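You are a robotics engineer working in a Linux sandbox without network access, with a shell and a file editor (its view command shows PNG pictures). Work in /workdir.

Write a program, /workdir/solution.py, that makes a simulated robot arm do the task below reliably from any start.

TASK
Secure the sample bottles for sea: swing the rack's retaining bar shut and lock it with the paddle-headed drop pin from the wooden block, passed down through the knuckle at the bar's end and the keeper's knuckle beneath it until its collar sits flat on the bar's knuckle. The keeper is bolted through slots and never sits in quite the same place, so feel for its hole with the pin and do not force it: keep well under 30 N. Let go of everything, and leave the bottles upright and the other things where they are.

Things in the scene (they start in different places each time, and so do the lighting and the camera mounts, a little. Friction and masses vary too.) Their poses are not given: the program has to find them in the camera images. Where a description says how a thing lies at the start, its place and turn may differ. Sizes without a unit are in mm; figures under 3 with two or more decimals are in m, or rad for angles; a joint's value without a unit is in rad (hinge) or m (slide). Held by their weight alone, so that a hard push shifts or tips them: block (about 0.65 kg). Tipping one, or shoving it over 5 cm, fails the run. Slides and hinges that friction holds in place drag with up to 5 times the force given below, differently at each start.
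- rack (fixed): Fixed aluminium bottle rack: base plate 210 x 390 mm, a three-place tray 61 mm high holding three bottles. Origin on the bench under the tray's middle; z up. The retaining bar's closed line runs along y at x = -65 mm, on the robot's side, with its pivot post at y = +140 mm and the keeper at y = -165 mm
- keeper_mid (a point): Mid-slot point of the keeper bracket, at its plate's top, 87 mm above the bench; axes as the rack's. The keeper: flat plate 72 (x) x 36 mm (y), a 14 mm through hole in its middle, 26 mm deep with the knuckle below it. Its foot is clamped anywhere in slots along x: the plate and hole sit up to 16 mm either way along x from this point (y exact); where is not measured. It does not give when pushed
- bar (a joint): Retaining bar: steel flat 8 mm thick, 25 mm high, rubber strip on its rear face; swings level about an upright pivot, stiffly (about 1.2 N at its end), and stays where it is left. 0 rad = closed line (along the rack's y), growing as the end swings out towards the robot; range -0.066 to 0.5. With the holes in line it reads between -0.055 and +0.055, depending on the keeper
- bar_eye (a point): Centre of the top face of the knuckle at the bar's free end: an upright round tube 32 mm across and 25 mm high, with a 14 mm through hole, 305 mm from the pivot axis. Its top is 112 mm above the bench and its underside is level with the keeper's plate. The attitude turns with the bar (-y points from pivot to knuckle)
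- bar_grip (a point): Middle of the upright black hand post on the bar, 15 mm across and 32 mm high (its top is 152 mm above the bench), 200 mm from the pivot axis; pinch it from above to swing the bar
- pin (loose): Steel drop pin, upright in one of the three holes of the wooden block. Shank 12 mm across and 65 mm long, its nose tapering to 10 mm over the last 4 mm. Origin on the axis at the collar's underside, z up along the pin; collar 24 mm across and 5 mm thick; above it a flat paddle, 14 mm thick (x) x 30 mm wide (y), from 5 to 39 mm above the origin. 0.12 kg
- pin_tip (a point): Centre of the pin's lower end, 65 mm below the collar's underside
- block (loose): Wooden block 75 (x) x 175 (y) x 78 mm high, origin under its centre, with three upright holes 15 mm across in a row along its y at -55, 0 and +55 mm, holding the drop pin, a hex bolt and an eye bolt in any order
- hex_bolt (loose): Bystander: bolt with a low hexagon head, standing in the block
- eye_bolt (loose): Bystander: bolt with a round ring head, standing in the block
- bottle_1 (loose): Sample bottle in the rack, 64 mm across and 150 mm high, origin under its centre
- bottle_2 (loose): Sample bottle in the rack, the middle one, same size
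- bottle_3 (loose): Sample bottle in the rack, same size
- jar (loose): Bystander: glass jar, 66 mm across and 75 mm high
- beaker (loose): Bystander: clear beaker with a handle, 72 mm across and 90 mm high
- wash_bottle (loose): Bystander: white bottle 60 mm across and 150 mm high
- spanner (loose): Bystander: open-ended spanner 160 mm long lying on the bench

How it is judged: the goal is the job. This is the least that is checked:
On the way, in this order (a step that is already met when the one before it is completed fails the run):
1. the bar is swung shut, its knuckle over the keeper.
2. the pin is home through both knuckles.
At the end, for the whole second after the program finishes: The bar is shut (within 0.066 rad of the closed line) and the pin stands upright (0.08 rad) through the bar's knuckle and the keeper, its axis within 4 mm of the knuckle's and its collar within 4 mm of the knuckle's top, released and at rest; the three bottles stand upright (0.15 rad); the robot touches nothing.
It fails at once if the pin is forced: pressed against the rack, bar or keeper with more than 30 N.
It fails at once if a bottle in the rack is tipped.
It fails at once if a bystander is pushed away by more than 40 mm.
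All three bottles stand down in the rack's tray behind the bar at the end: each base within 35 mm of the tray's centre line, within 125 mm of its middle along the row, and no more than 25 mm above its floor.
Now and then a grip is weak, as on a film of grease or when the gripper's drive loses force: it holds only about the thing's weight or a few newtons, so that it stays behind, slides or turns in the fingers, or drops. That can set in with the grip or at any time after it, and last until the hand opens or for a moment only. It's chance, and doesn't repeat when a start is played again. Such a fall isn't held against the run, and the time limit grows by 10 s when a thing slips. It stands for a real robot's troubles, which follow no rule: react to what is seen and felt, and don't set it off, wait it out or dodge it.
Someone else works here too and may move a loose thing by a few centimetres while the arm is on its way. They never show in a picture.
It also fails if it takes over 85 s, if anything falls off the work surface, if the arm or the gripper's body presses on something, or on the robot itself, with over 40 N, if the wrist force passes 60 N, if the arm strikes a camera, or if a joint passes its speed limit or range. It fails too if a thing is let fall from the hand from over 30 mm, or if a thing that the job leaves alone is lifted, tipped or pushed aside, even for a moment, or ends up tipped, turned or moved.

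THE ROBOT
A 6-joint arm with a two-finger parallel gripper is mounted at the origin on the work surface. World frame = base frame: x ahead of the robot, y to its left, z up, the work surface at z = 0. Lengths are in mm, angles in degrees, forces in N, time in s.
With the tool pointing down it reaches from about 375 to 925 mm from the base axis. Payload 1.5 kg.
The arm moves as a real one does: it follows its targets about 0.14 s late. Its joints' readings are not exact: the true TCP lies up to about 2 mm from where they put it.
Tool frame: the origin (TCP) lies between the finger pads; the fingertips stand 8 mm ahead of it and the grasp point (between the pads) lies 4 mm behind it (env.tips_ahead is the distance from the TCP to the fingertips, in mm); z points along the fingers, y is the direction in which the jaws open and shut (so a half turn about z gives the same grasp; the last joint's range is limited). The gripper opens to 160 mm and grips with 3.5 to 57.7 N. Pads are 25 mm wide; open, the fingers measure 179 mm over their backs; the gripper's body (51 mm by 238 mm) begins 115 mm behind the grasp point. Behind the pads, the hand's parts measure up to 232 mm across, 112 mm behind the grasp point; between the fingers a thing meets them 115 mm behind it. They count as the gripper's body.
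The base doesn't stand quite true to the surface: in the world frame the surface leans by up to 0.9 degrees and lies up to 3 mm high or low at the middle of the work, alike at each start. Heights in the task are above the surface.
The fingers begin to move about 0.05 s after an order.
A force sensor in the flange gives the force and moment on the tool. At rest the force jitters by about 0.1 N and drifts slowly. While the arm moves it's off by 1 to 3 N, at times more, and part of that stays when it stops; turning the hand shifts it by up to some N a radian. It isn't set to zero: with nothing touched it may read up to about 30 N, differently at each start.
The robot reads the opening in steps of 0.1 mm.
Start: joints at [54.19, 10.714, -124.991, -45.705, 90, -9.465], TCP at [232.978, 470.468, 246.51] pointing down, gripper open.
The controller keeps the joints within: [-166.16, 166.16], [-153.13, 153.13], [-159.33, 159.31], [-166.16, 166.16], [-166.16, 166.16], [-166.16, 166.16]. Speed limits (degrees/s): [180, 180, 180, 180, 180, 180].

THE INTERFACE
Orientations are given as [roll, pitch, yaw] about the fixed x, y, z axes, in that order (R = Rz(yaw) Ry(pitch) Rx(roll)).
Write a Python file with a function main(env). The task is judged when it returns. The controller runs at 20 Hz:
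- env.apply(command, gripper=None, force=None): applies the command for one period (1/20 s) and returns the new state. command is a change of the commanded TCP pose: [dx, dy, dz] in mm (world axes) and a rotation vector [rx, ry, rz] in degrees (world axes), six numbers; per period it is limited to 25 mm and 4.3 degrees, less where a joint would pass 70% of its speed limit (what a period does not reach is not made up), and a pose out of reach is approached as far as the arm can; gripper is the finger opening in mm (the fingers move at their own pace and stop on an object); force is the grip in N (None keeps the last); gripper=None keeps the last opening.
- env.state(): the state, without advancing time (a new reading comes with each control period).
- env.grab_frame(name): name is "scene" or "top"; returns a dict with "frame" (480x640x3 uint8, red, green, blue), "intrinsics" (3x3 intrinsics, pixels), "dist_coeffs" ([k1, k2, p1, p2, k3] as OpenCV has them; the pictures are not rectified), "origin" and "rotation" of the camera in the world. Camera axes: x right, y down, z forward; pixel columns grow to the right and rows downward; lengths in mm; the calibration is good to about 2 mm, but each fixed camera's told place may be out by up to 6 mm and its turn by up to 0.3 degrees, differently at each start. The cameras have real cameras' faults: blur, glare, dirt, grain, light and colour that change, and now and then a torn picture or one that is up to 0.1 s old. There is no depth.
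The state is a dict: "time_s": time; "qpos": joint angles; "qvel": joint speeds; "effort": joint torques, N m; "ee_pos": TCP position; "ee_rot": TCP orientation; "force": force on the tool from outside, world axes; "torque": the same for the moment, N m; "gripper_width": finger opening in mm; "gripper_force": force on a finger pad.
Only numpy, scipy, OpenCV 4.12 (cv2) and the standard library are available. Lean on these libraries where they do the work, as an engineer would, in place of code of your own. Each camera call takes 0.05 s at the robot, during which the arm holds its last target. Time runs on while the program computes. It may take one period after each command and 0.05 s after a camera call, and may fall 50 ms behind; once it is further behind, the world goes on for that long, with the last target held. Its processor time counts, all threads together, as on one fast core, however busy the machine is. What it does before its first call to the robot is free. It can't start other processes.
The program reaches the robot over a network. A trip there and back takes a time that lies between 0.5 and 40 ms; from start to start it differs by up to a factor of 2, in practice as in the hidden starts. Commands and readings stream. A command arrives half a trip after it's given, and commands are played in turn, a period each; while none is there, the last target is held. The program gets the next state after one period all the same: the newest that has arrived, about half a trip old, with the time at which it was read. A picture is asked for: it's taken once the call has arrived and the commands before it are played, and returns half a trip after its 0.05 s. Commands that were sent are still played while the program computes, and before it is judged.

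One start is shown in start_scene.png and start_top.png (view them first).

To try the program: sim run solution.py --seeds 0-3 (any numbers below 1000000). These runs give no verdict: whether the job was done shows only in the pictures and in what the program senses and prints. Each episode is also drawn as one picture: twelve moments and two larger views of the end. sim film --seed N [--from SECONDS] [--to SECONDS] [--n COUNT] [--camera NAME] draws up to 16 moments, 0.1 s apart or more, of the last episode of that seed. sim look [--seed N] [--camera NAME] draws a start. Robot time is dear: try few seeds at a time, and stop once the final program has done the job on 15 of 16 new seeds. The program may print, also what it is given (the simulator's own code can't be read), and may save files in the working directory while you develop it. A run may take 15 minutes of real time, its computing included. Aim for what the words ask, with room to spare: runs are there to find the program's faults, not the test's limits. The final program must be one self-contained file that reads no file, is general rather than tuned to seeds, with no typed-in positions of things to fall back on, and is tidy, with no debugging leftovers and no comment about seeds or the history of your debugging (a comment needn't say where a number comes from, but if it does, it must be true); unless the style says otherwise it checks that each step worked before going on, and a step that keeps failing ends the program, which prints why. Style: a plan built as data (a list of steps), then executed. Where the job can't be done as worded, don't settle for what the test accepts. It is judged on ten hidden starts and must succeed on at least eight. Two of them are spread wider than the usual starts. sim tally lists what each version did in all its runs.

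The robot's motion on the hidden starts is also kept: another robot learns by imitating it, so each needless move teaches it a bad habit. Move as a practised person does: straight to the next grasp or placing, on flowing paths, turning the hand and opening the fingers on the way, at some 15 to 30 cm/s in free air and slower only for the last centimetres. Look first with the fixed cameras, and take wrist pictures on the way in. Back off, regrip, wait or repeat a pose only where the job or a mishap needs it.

View /workdir/start_scene.png

View /workdir/start_top.png

```bash
cd /workdir; ls -la; sim --help; nproc; python3 -V; pip list 2>/dev/null
```

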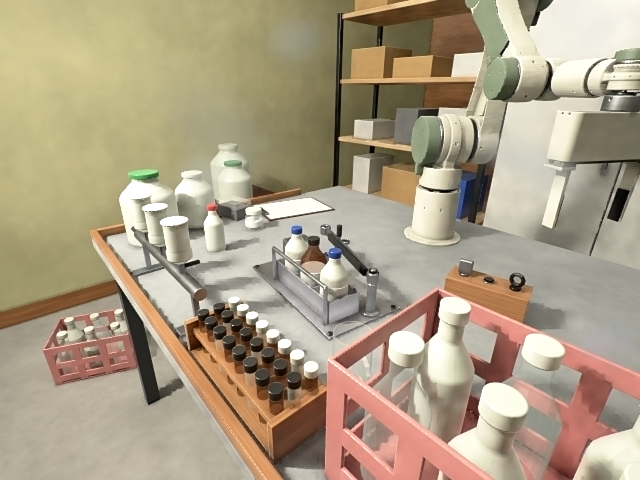

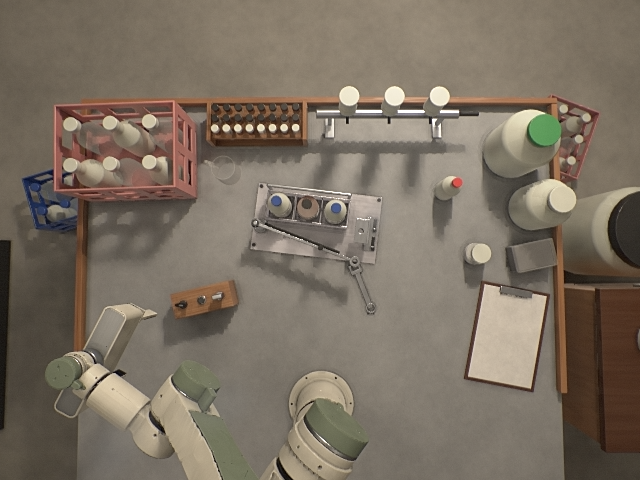

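```text
total 776
drwxr-xr-x  3 agent agent   4096 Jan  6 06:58 .
drwxr-xr-x 23 root  root    4096 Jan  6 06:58 ..
drwxr-xr-x  2 agent agent   4096 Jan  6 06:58 pics
-rw-r--r--  1 agent agent 381261 Jan  1  1970 start_scene.png
-rw-r--r--  1 agent agent 394657 Jan  1  1970 start_top.png
usage: sim [-h] {run,look,film,tally} ...

positional arguments:
  {run,look,film,tally}

options:
  -h, --help            show this help message and exit
4
Python 3.13.15
```

```bash
cd /workdir; for c in run look film tally; do sim $c --help; done; ls pics; python3 -c "
import cv2,scipy,numpy;print(cv2.__version__,scipy.__version__,numpy.__version__)
im=cv2.imread('start_top.png');cv2.imwrite('/tmp/a.png',cv2.resize(im[160:340,150:410],None,fx=5,fy=5,interpolation=cv2.INTER_CUBIC))
im=cv2.imread('start_scene.png');cv2.imwrite('/tmp/b.png',cv2.resize(im[200:360,240:560],None,fx=4,fy=4,interpolation=cv2.INTER_CUBIC))
"; python3 -c "import matplotlib"
```

View /tmp/a.png

View /tmp/b.png

```text
usage: sim run [-h] [--seeds SEEDS] [--film] program

positional arguments:
  program

options:
  -h, --help     show this help message and exit
  --seeds SEEDS
  --film
usage: sim look [-h] [--seed SEED] [--camera CAMERA]

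options:
  -h, --help       show this help message and exit
  --seed SEED
  --camera CAMERA
usage: sim film [-h] [--seed SEED] [--from START] [--to STOP] [--n N]
                [--camera CAMERA]

options:
  -h, --help       show this help message and exit
  --seed SEED
  --from START
  --to STOP
  --n N
  --camera CAMERA
usage: sim tally [-h] [program]

positional arguments:
  program

options:
  -h, --help  show this help message and exit
4.12.0 1.16.1 2.3.5
Traceback (most recent call last):
  File "<string>", line 1, in <module>
    import matplotlib
ModuleNotFoundError: No module named 'matplotlib'
```

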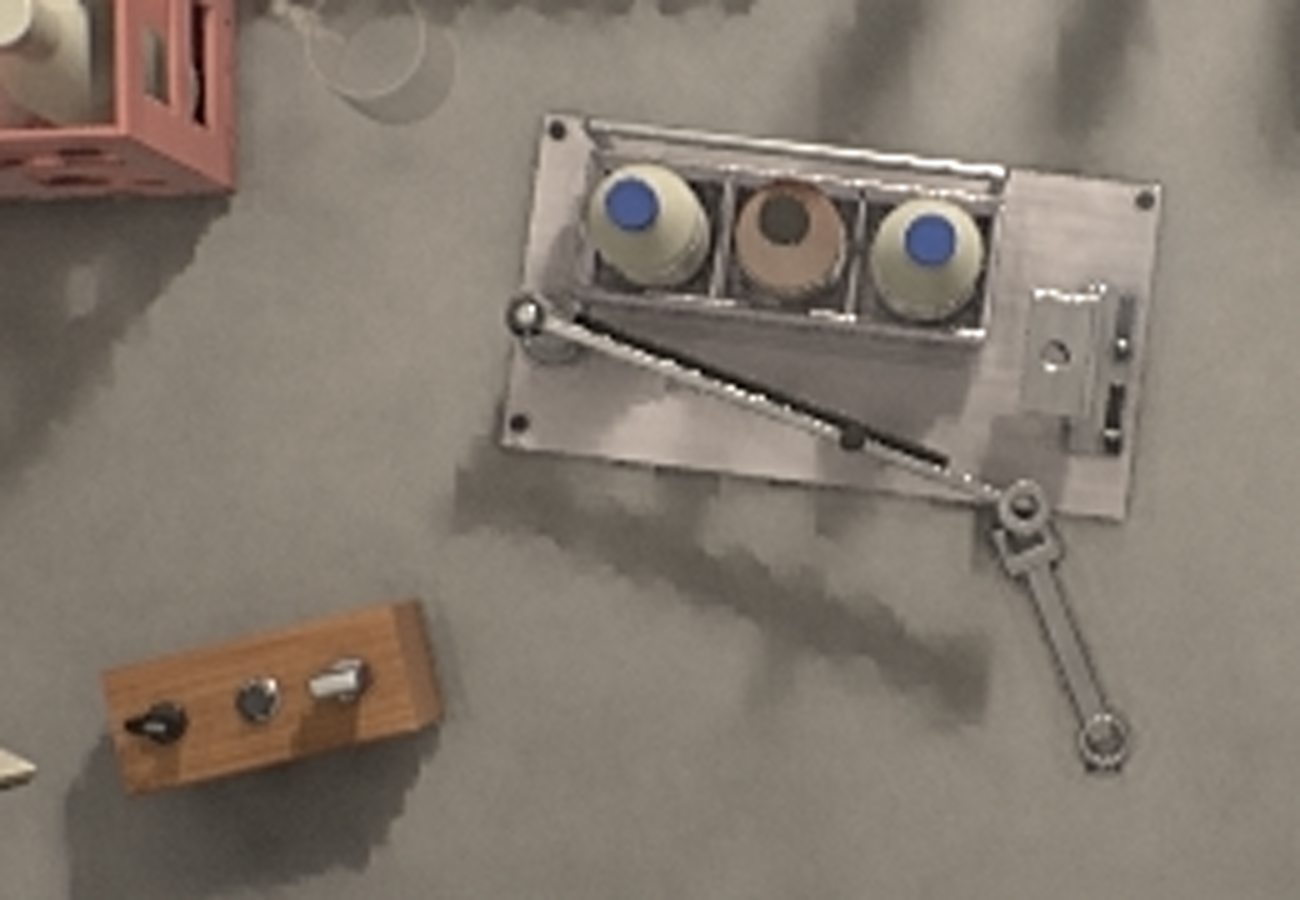

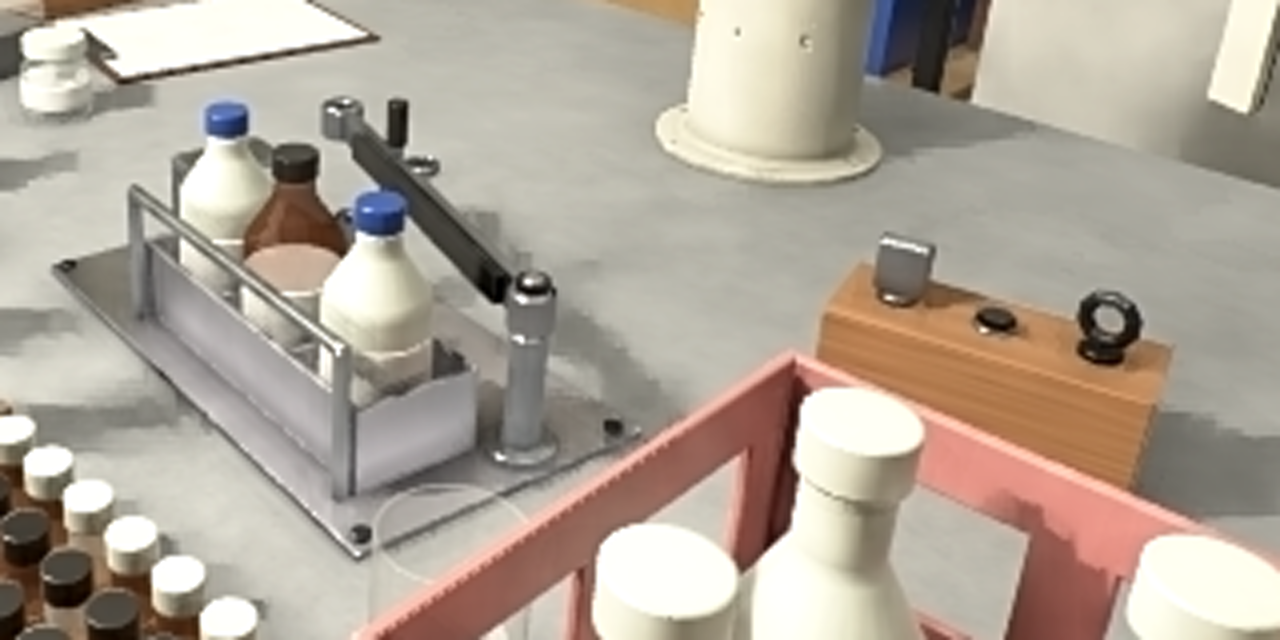

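```bash
cd /workdir; mkdir -p data; cat > cap.py <<'E'
import numpy as np, pickle, os, time
def main(env):
    s=env.state()
    d={'state':s,'top':[],'scene':[]}
    for i in range(4):
        for c in ('top','scene'): d[c].append(env.grab_frame(c))
    n=len([f for f in os.listdir('data') if f.endswith('.pkl')])
    pickle.dump(d,open('data/c%.3f.pkl'%time.time(),'wb'))
    print(s, env.tips_ahead)
    for c in ('top','scene'): print({k:np.round(v,3).tolist() for k,v in d[c][0].items() if k!='frame'})
E
time sim run cap.py --seeds 0-1; ls data pics
```

```text
seed 0: ran (1.82 s)
  peaks (forces smoothed over 0.04 s; joint_speed as a share of its limit): {'wrist_N': 0.13, 'joint_speed': 0.0}
  printed:
    {'time_s': 0.0, 'qpos': array([  54.19041128,   10.7180921 , -125.4559971 ,  -45.37246477,
             90.00366338,   -9.46552062]), 'qvel': array([ 0.03958978, -0.00576043, -0.14376404, -0.05231023, -0.11705335,
            0.0010597 ]), 'effort': array([-1.36071722e-01, -3.50047597e+01,  1.95357908e+01, -5.01259245e+00,
           -1.59549811e-02,  1.05493111e-02]), 'ee_pos': array([229.63274724, 465.85965881, 241.74199508]), 'ee_rot': array([-179.86454776,    0.79010696,   63.65684023]), 'force': array([ 2.84721994,  5.32928532, -8.91742598]), 'torque': array([ 0.12608461, -0.16291673, -0.05634164]), 'gripper_force': 0.0, 'gripper_width': 159.942} 8.0
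    {'intrinsics': [[431.4, 0.0, 329.147], [0.0, 430.933, 240.1], [0.0, 0.0, 1.0]], 'dist_coeffs': [-0.055, 0.064, 0.0, -0.0, -0.021], 'origin': [429.705, -49.073, 1311.022], 'rotation': [-176.246, 0.452, -90.421]}
    {'intrinsics': [[348.667, 0.0, 319.833], [0.0, 348.667, 239.833], [0.0, 0.0, 1.0]], 'dist_coeffs': [0.0, 0.0, 0.0, 0.0, 0.0], 'origin': [1060.295, 637.448, 513.517], 'rotation': [-115.831, -0.835, 139.942]}
seed 1: ran (1.84 s)
  peaks (forces smoothed over 0.04 s; joint_speed as a share of its limit): {'wrist_N': 0.13, 'joint_speed': 0.0}
  printed:
    {'time_s': 0.0, 'qpos': array([  54.1905527 ,   10.7182217 , -125.45619432,  -45.37260553,
             90.00370333,   -9.46514657]), 'qvel': array([-0.03857919,  0.04934324, -0.12709194, -0.00996908,  0.10046649,
            0.09969099]), 'effort': array([-1.29567506e-01, -3.50440907e+01,  1.95506357e+01, -5.00813817e+00,
            1.71890589e-02,  2.64828628e-02]), 'ee_pos': array([229.63067605, 465.85926686, 241.73984096]), 'ee_rot': array([-179.86448292,    0.79028479,   63.65660797]), 'force': array([ 0.75409178, -5.18257116, -2.30223116]), 'torque': array([-0.04799253,  0.02719272, -0.06572549]), 'gripper_force': 0.0, 'gripper_width': 159.942} 8.0
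    {'intrinsics': [[431.4, 0.0, 329.147], [0.0, 430.933, 240.1], [0.0, 0.0, 1.0]], 'dist_coeffs': [-0.055, 0.064, 0.0, -0.0, -0.021], 'origin': [412.185, -38.707, 1332.173], 'rotation': [-175.722, 0.705, -91.154]}
    {'intrinsics': [[348.667, 0.0, 319.833], [0.0, 348.667, 239.833], [0.0, 0.0, 1.0]], 'dist_coeffs': [0.0, 0.0, 0.0, 0.0, 0.0], 'origin': [1063.113, 616.411, 474.936], 'rotation': [-114.611, -0.749, 138.493]}
2 run
data:
c1799218741.939.pkl
c1799218742.078.pkl

pics:

real	0m5.658s
user	0m0.021s
sys	0m0.008s
```

```bash
cd /workdir; sim run cap.py --seeds 2-23 | grep -c ran; cd data; i=0; for f in $(ls c*.pkl|sort); do mv $f s$i.pkl; i=$((i+1)); done; cd ..; cat > mont.py <<'E'
import pickle,cv2,numpy as np
for c,(a,b,x0,x1) in {'top':(130,370,100,460),'scene':(160,400,220,580)}.items():
  for part in range(2):
    ims=[]
    for i in range(12*part,12*part+12):
        d=pickle.load(open(f'data/s{i}.pkl','rb'))
        im=cv2.resize(d[c][0]['frame'][a:b,x0:x1,::-1],None,fx=1.6,fy=1.6,interpolation=cv2.INTER_CUBIC)
        cv2.putText(im,str(i),(5,25),0,.8,(0,255,255),2);ims.append(im)
    cv2.imwrite(f'/tmp/{c}{part}.png',np.vstack([np.hstack(ims[k:k+3]) for k in range(0,12,3)]))
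E
python3 mont.py; ls . pics
```

View /tmp/top0.png

View /tmp/scene0.png

View /tmp/top1.png

View /tmp/scene1.png

```text
22
.:
cap.py
data
mont.py
pics
start_scene.png
start_top.png

pics:
```

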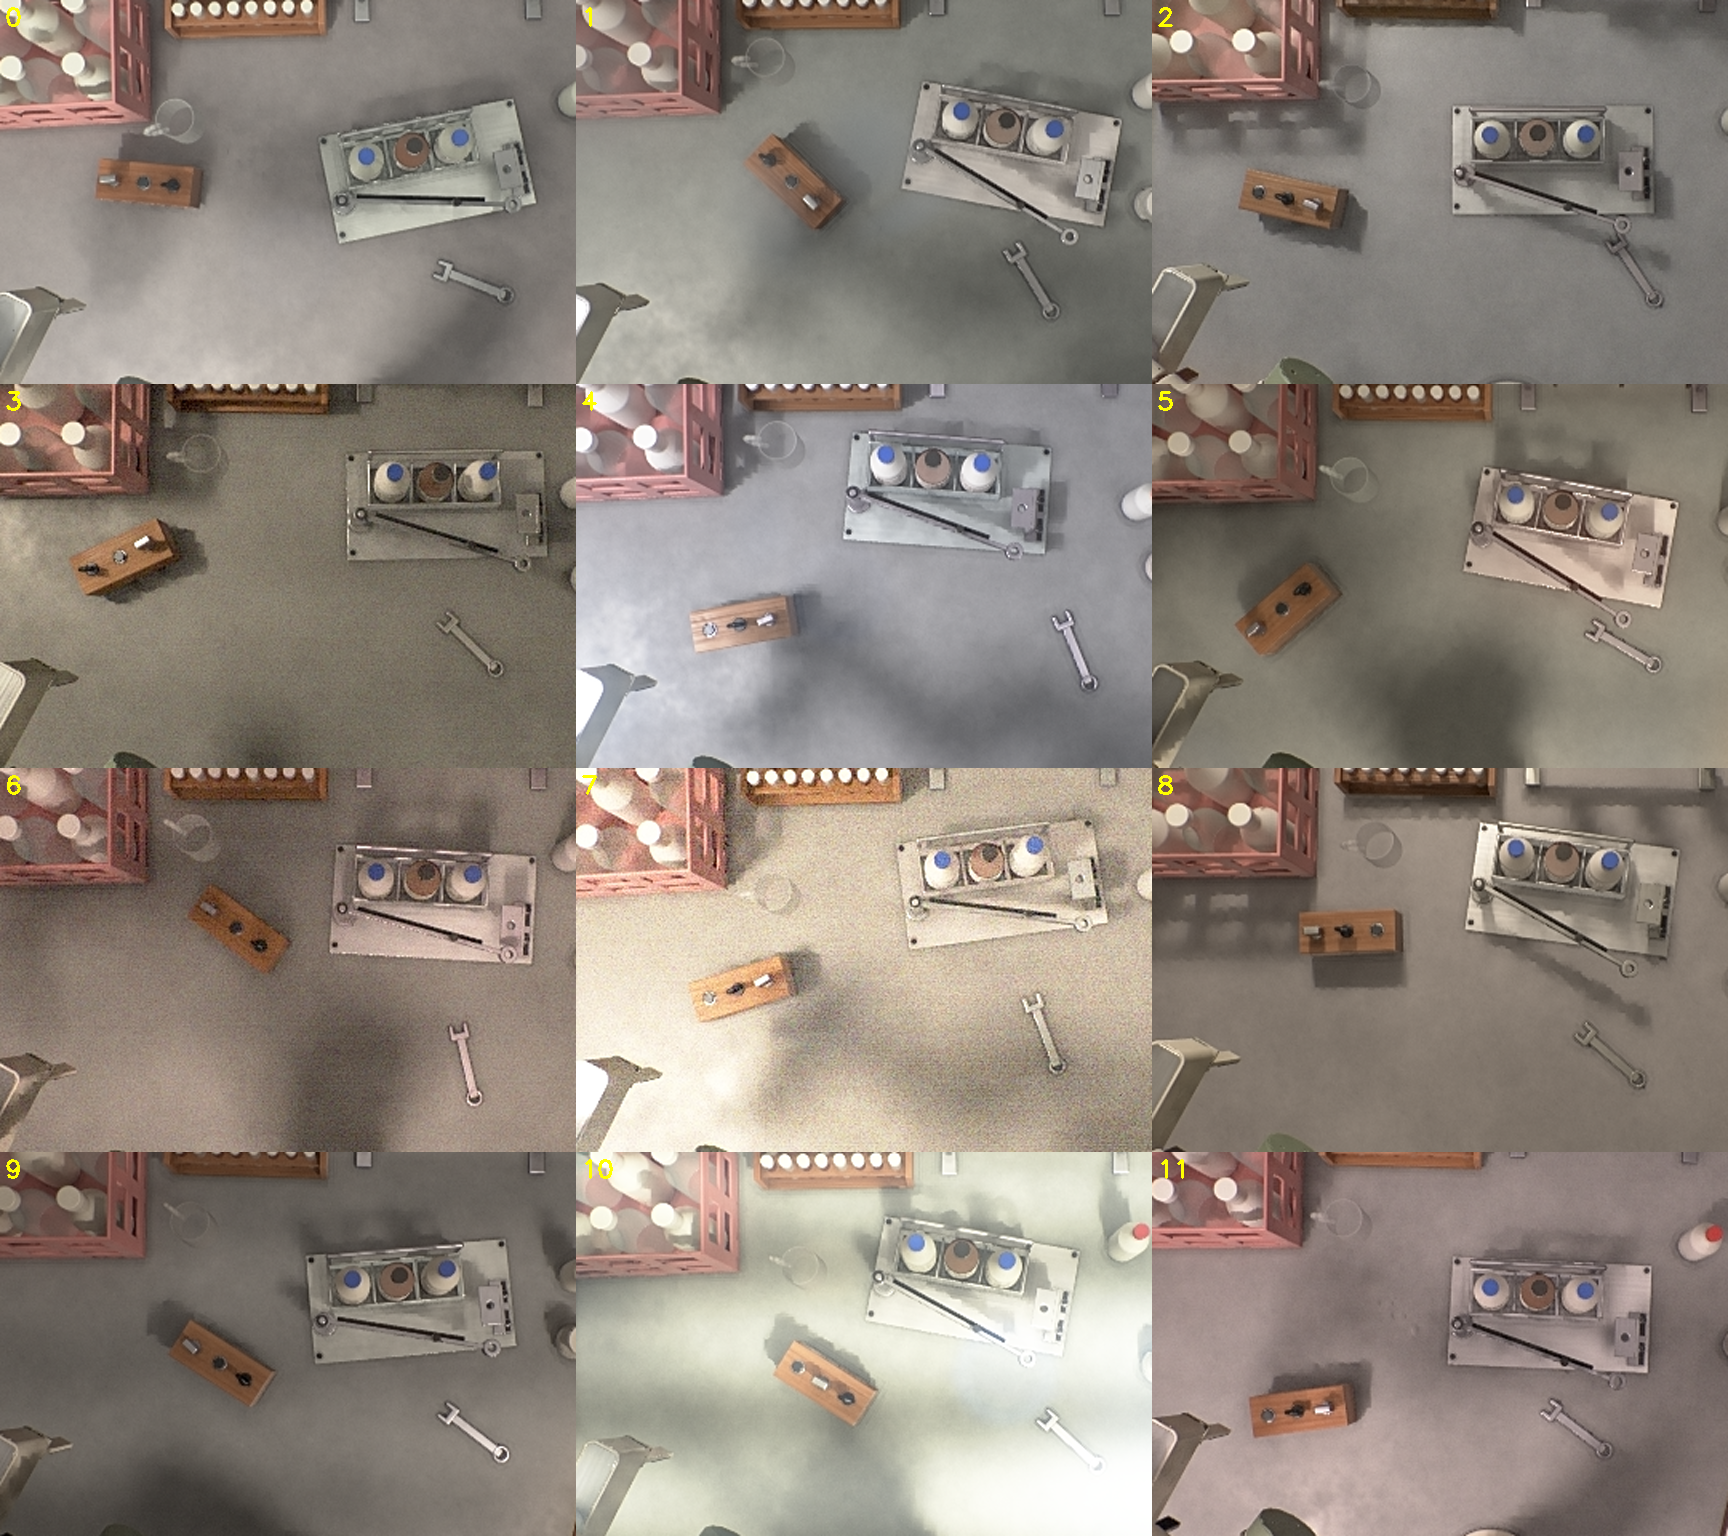

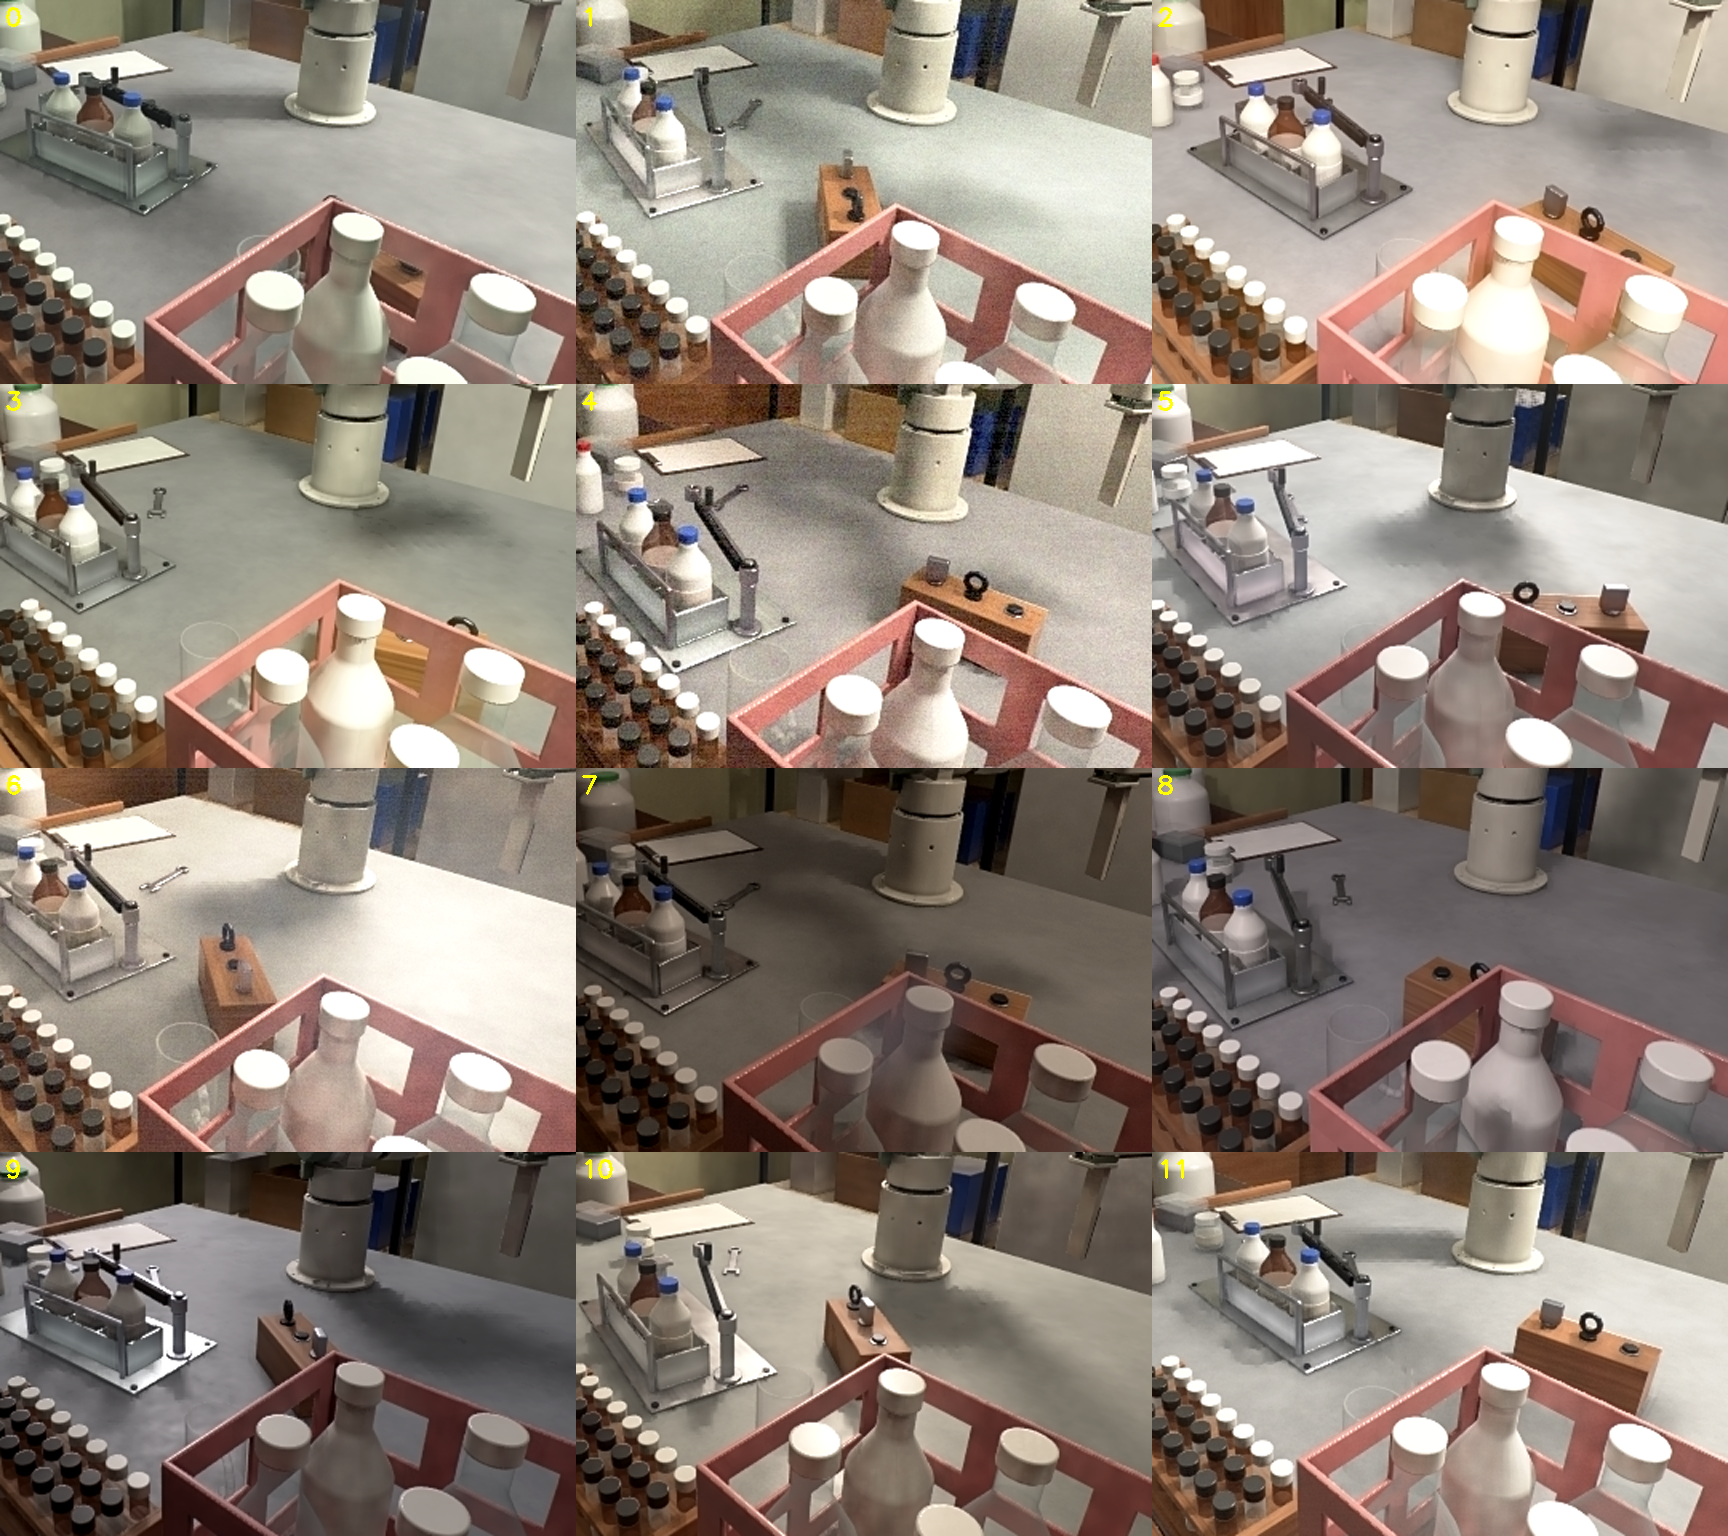

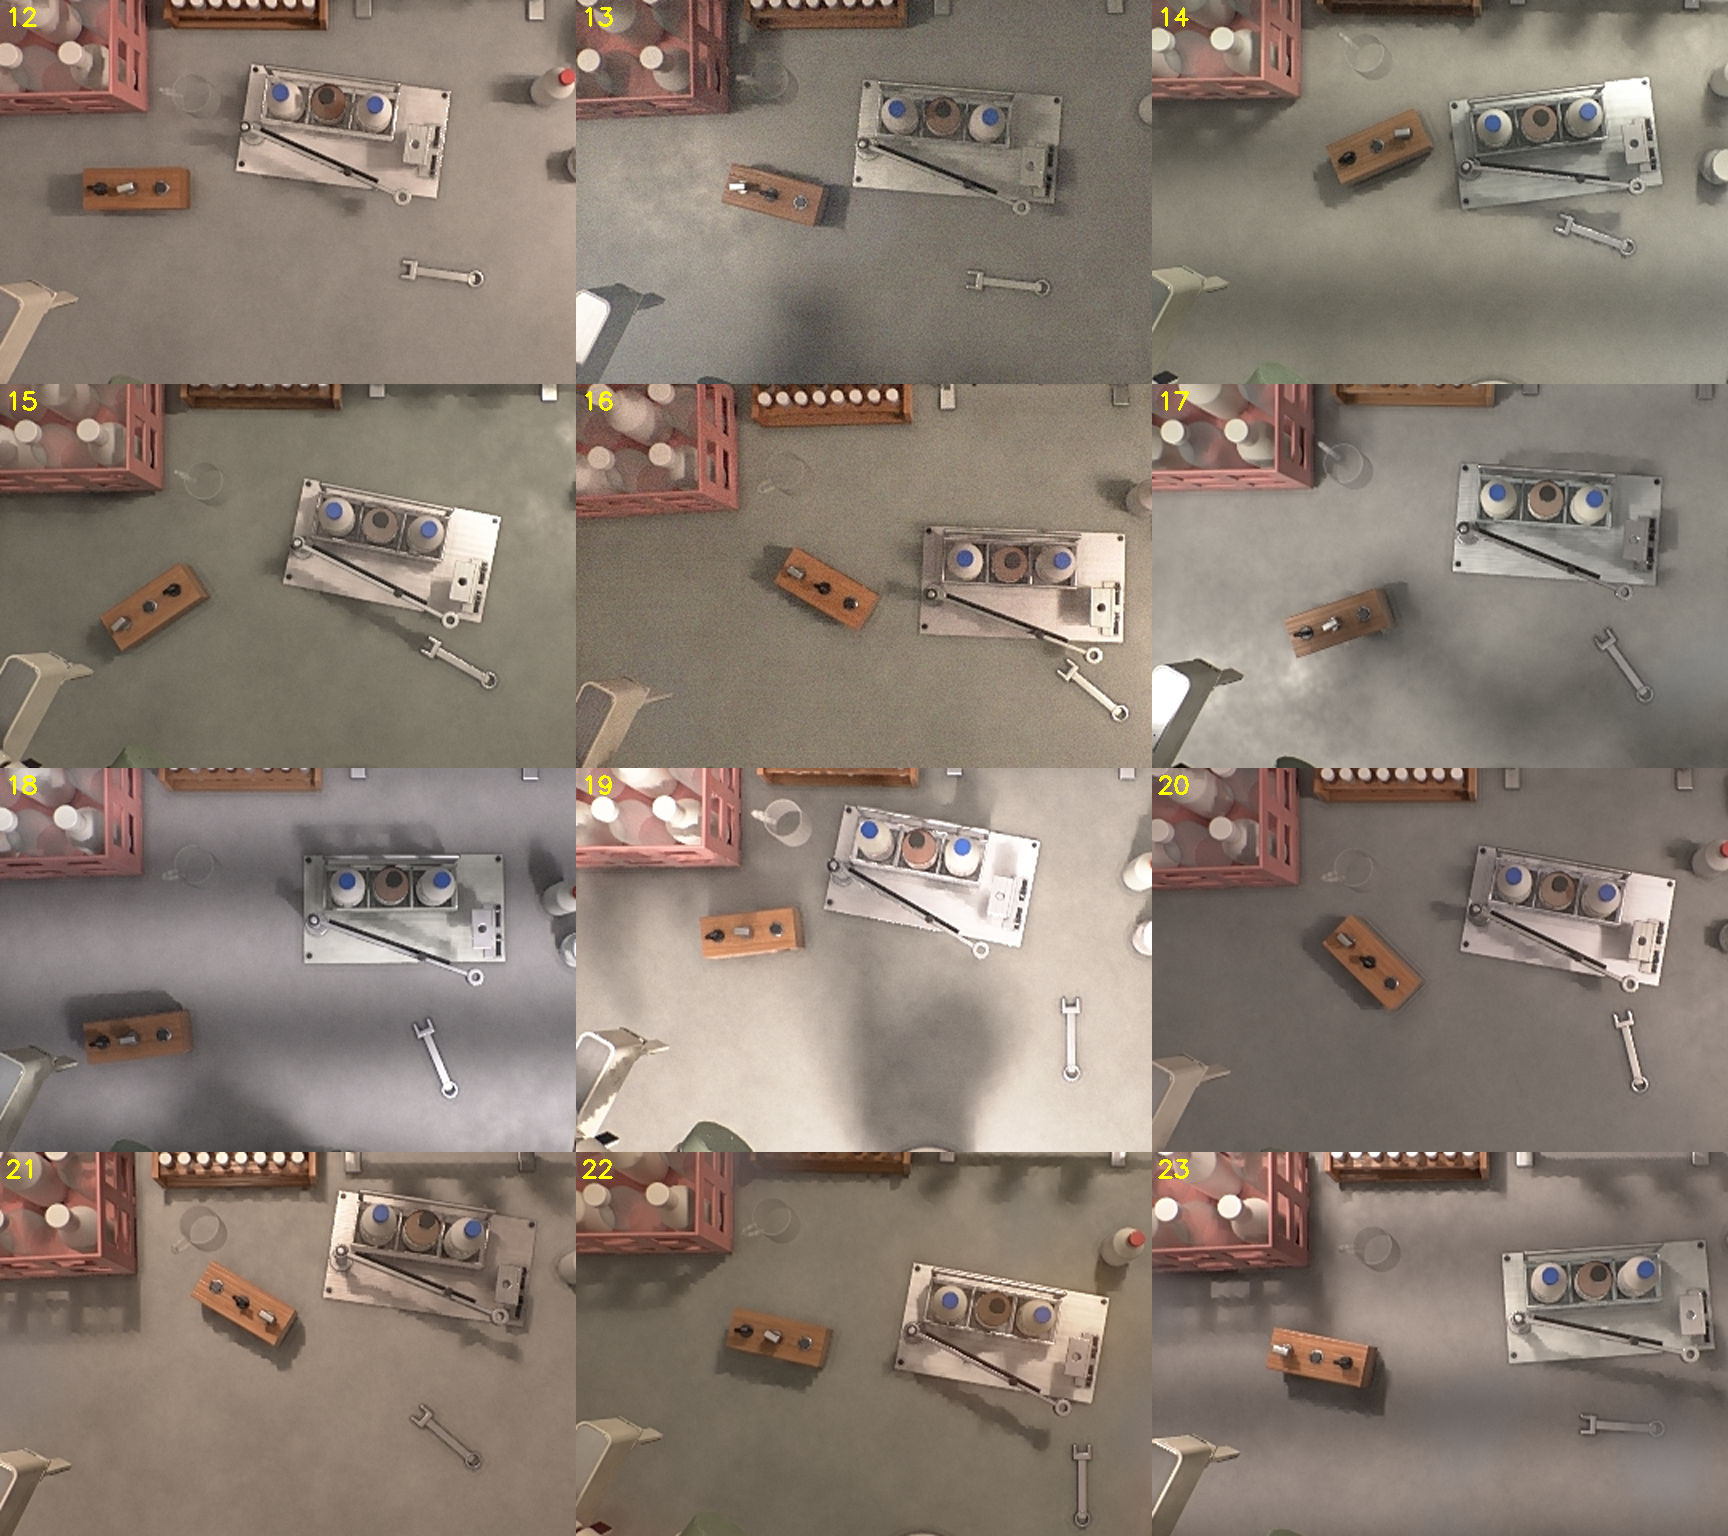

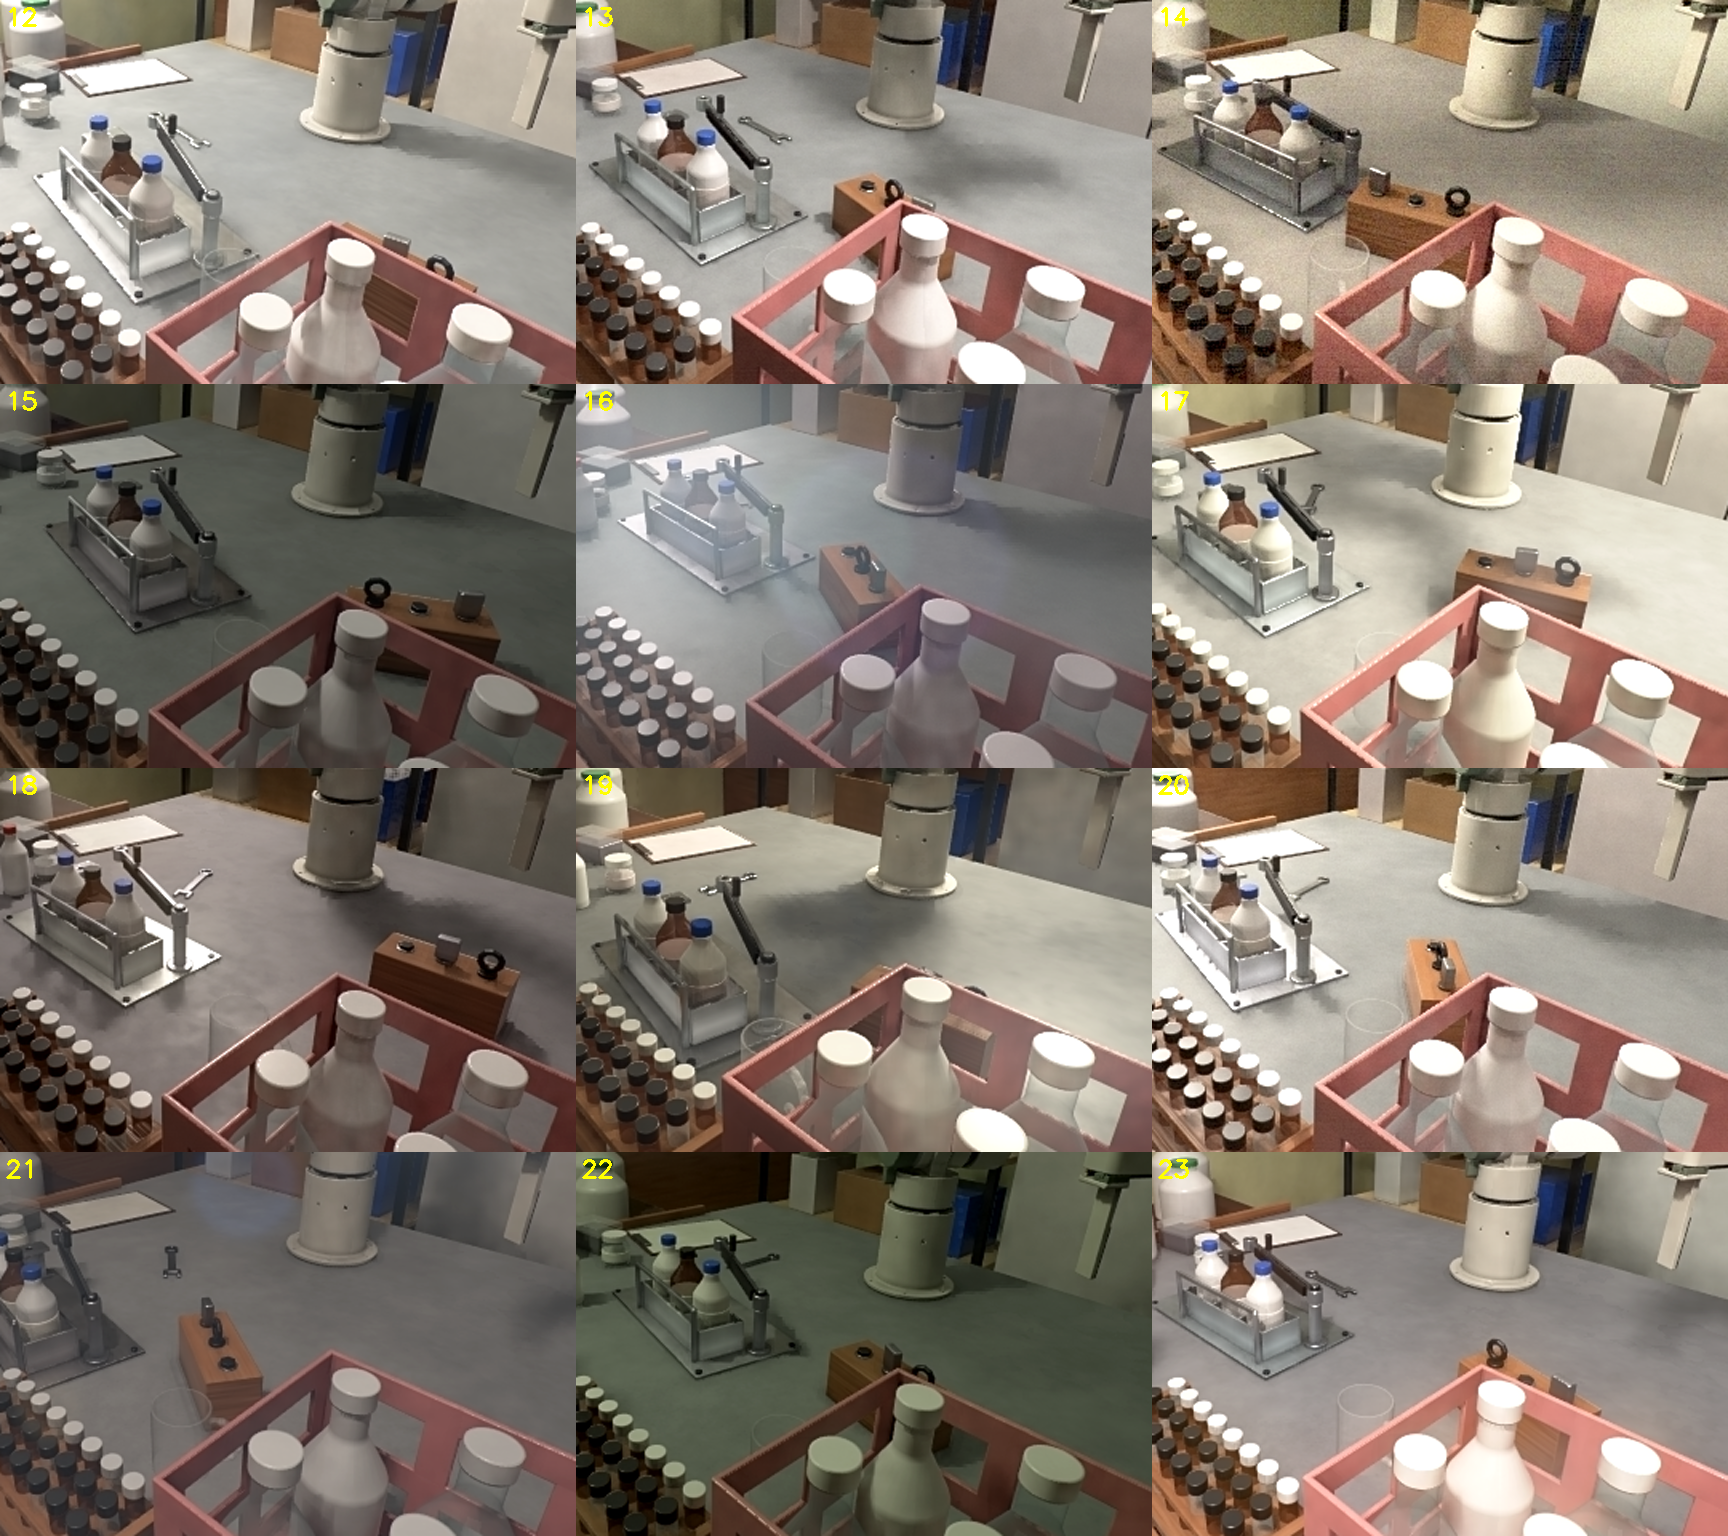

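```bash
cd /workdir; cat > dev.py <<'E'
import pickle,cv2,numpy as np
from scipy.spatial.transform import Rotation as Rot
from scipy import ndimage as ndi, optimize as opt
class Cam:
    def __init__(s,fr):
        f=fr[0]; s.K=np.array(f['intrinsics']); s.D=np.array(f['dist_coeffs']); s.o=np.array(f['origin']); s.R=Rot.from_euler('xyz',f['rotation'],degrees=True).as_matrix()
        s.im=np.median([x['frame'] for x in fr],axis=0).astype(np.float32)
    def px(s,P):
        c=(np.asarray(P)-s.o)@s.R; x=c[...,0]/c[...,2]; y=c[...,1]/c[...,2]; r=x*x+y*y; k1,k2,p1,p2,k3=s.D
        g=1+r*(k1+r*(k2+r*k3))
        return np.stack([s.K[0,0]*(x*g+2*p1*x*y+p2*(r+2*x*x))+s.K[0,2],s.K[1,1]*(y*g+p1*(r+2*y*y)+2*p2*x*y)+s.K[1,2]],-1)
    def at(s,uv,z):
        n=cv2.undistortPoints(np.array(uv,float).reshape(-1,1,2),s.K,s.D).reshape(-1,2); d=np.c_[n,np.ones(len(n))]@s.R.T
        return s.o+d*((z-s.o[2])/d[:,2])[:,None]
    def ortho(s,pose,xr,yr,z,step=1.):
        X,Y=np.meshgrid(np.arange(xr[0],xr[1]+1e-6,step),np.arange(yr[0],yr[1]+1e-6,step),indexing='ij')
        c,n=np.cos(pose[2]),np.sin(pose[2])
        uv=s.px(np.stack([pose[0]+c*X-n*Y,pose[1]+n*X+c*Y,X*0+z],-1)).astype(np.float32)
        return cv2.remap(s.im,uv[...,0],uv[...,1],cv2.INTER_CUBIC)
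def load(i,c='top'): return Cam(pickle.load(open(f'data/s{i}.pkl','rb'))[c])
def show(ims,n,name):
    ims=[np.clip(i,0,255).astype(np.uint8) for i in ims]
    while len(ims)%n: ims.append(ims[0]*0)
    im=np.vstack([np.hstack(ims[k:k+n]) for k in range(0,len(ims),n)])
    cv2.imwrite(name,im[...,::-1] if im.ndim==3 else im)
E
cat > a1.py <<'E'
from dev import *
S=[];poses=[]
for i in range(24):
    c=load(i); im=c.im
    b=(im[...,2]-im[...,0])/(im.sum(2)+30)
    n,l,st,ce=cv2.connectedComponentsWithStats((b>0.17).astype(np.uint8))
    P=[c.at(ce[k],150)[0] for k in range(1,n) if 30<st[k,4]<140]
    P=sorted([p for p in P if abs(p[1])<400],key=lambda p:p[1])
    m=(P[0]+P[1])/2; d=P[1]-P[0]; pose=np.array([m[0],m[1],np.arctan2(-d[0],d[1])])
    o=c.ortho(pose,(-150,110),(-250,200),8).mean(2)
    dog=ndi.gaussian_filter(o,3)-ndi.gaussian_filter(o,6)
    sc=[]
    for x,y in [(-113,-203),(-113,163),(73,-203),(73,163)]:
        w=dog[x+150-15:x+150+15,y+250-15:y+250+15]; k=np.unravel_index(w.argmin(),w.shape); sc.append((x-15+k[0],y-15+k[1]))
    print(i,len(P),np.round(m[:2]),round(np.degrees(pose[2]),1),round(np.hypot(*d[:2]),1),np.ravel(sc))
    S.append(c.ortho(pose,(-190,110),(-250,200),8)[::-1,::-1])
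show(S[:12],3,'/tmp/a.png')
E
python3 a1.py
```

View /tmp/a.png

```text
0 2 [ 551. -106.] 10.2 165.4 [-111 -207 -124  156   60 -210   60  156]
1 2 [ 602. -151.] -11.4 160.1 [-109 -209 -128  155   58 -212   58  156]
2 2 [562. -46.] 1.7 165.3 [-107 -210 -124  156   59 -215   60  154]
3 2 [ 667. -165.] 1.7 163.4 [-110 -209 -128  157   58 -211   58  158]
4 2 [670. -23.] -6.2 166.6 [-106 -211 -127  153   63 -212   58  156]
Traceback (most recent call last):
  File "/workdir/a1.py", line 9, in <module>
    m=(P[0]+P[1])/2; d=P[1]-P[0]; pose=np.array([m[0],m[1],np.arctan2(-d[0],d[1])])
       ~^^^
IndexError: list index out of range
```

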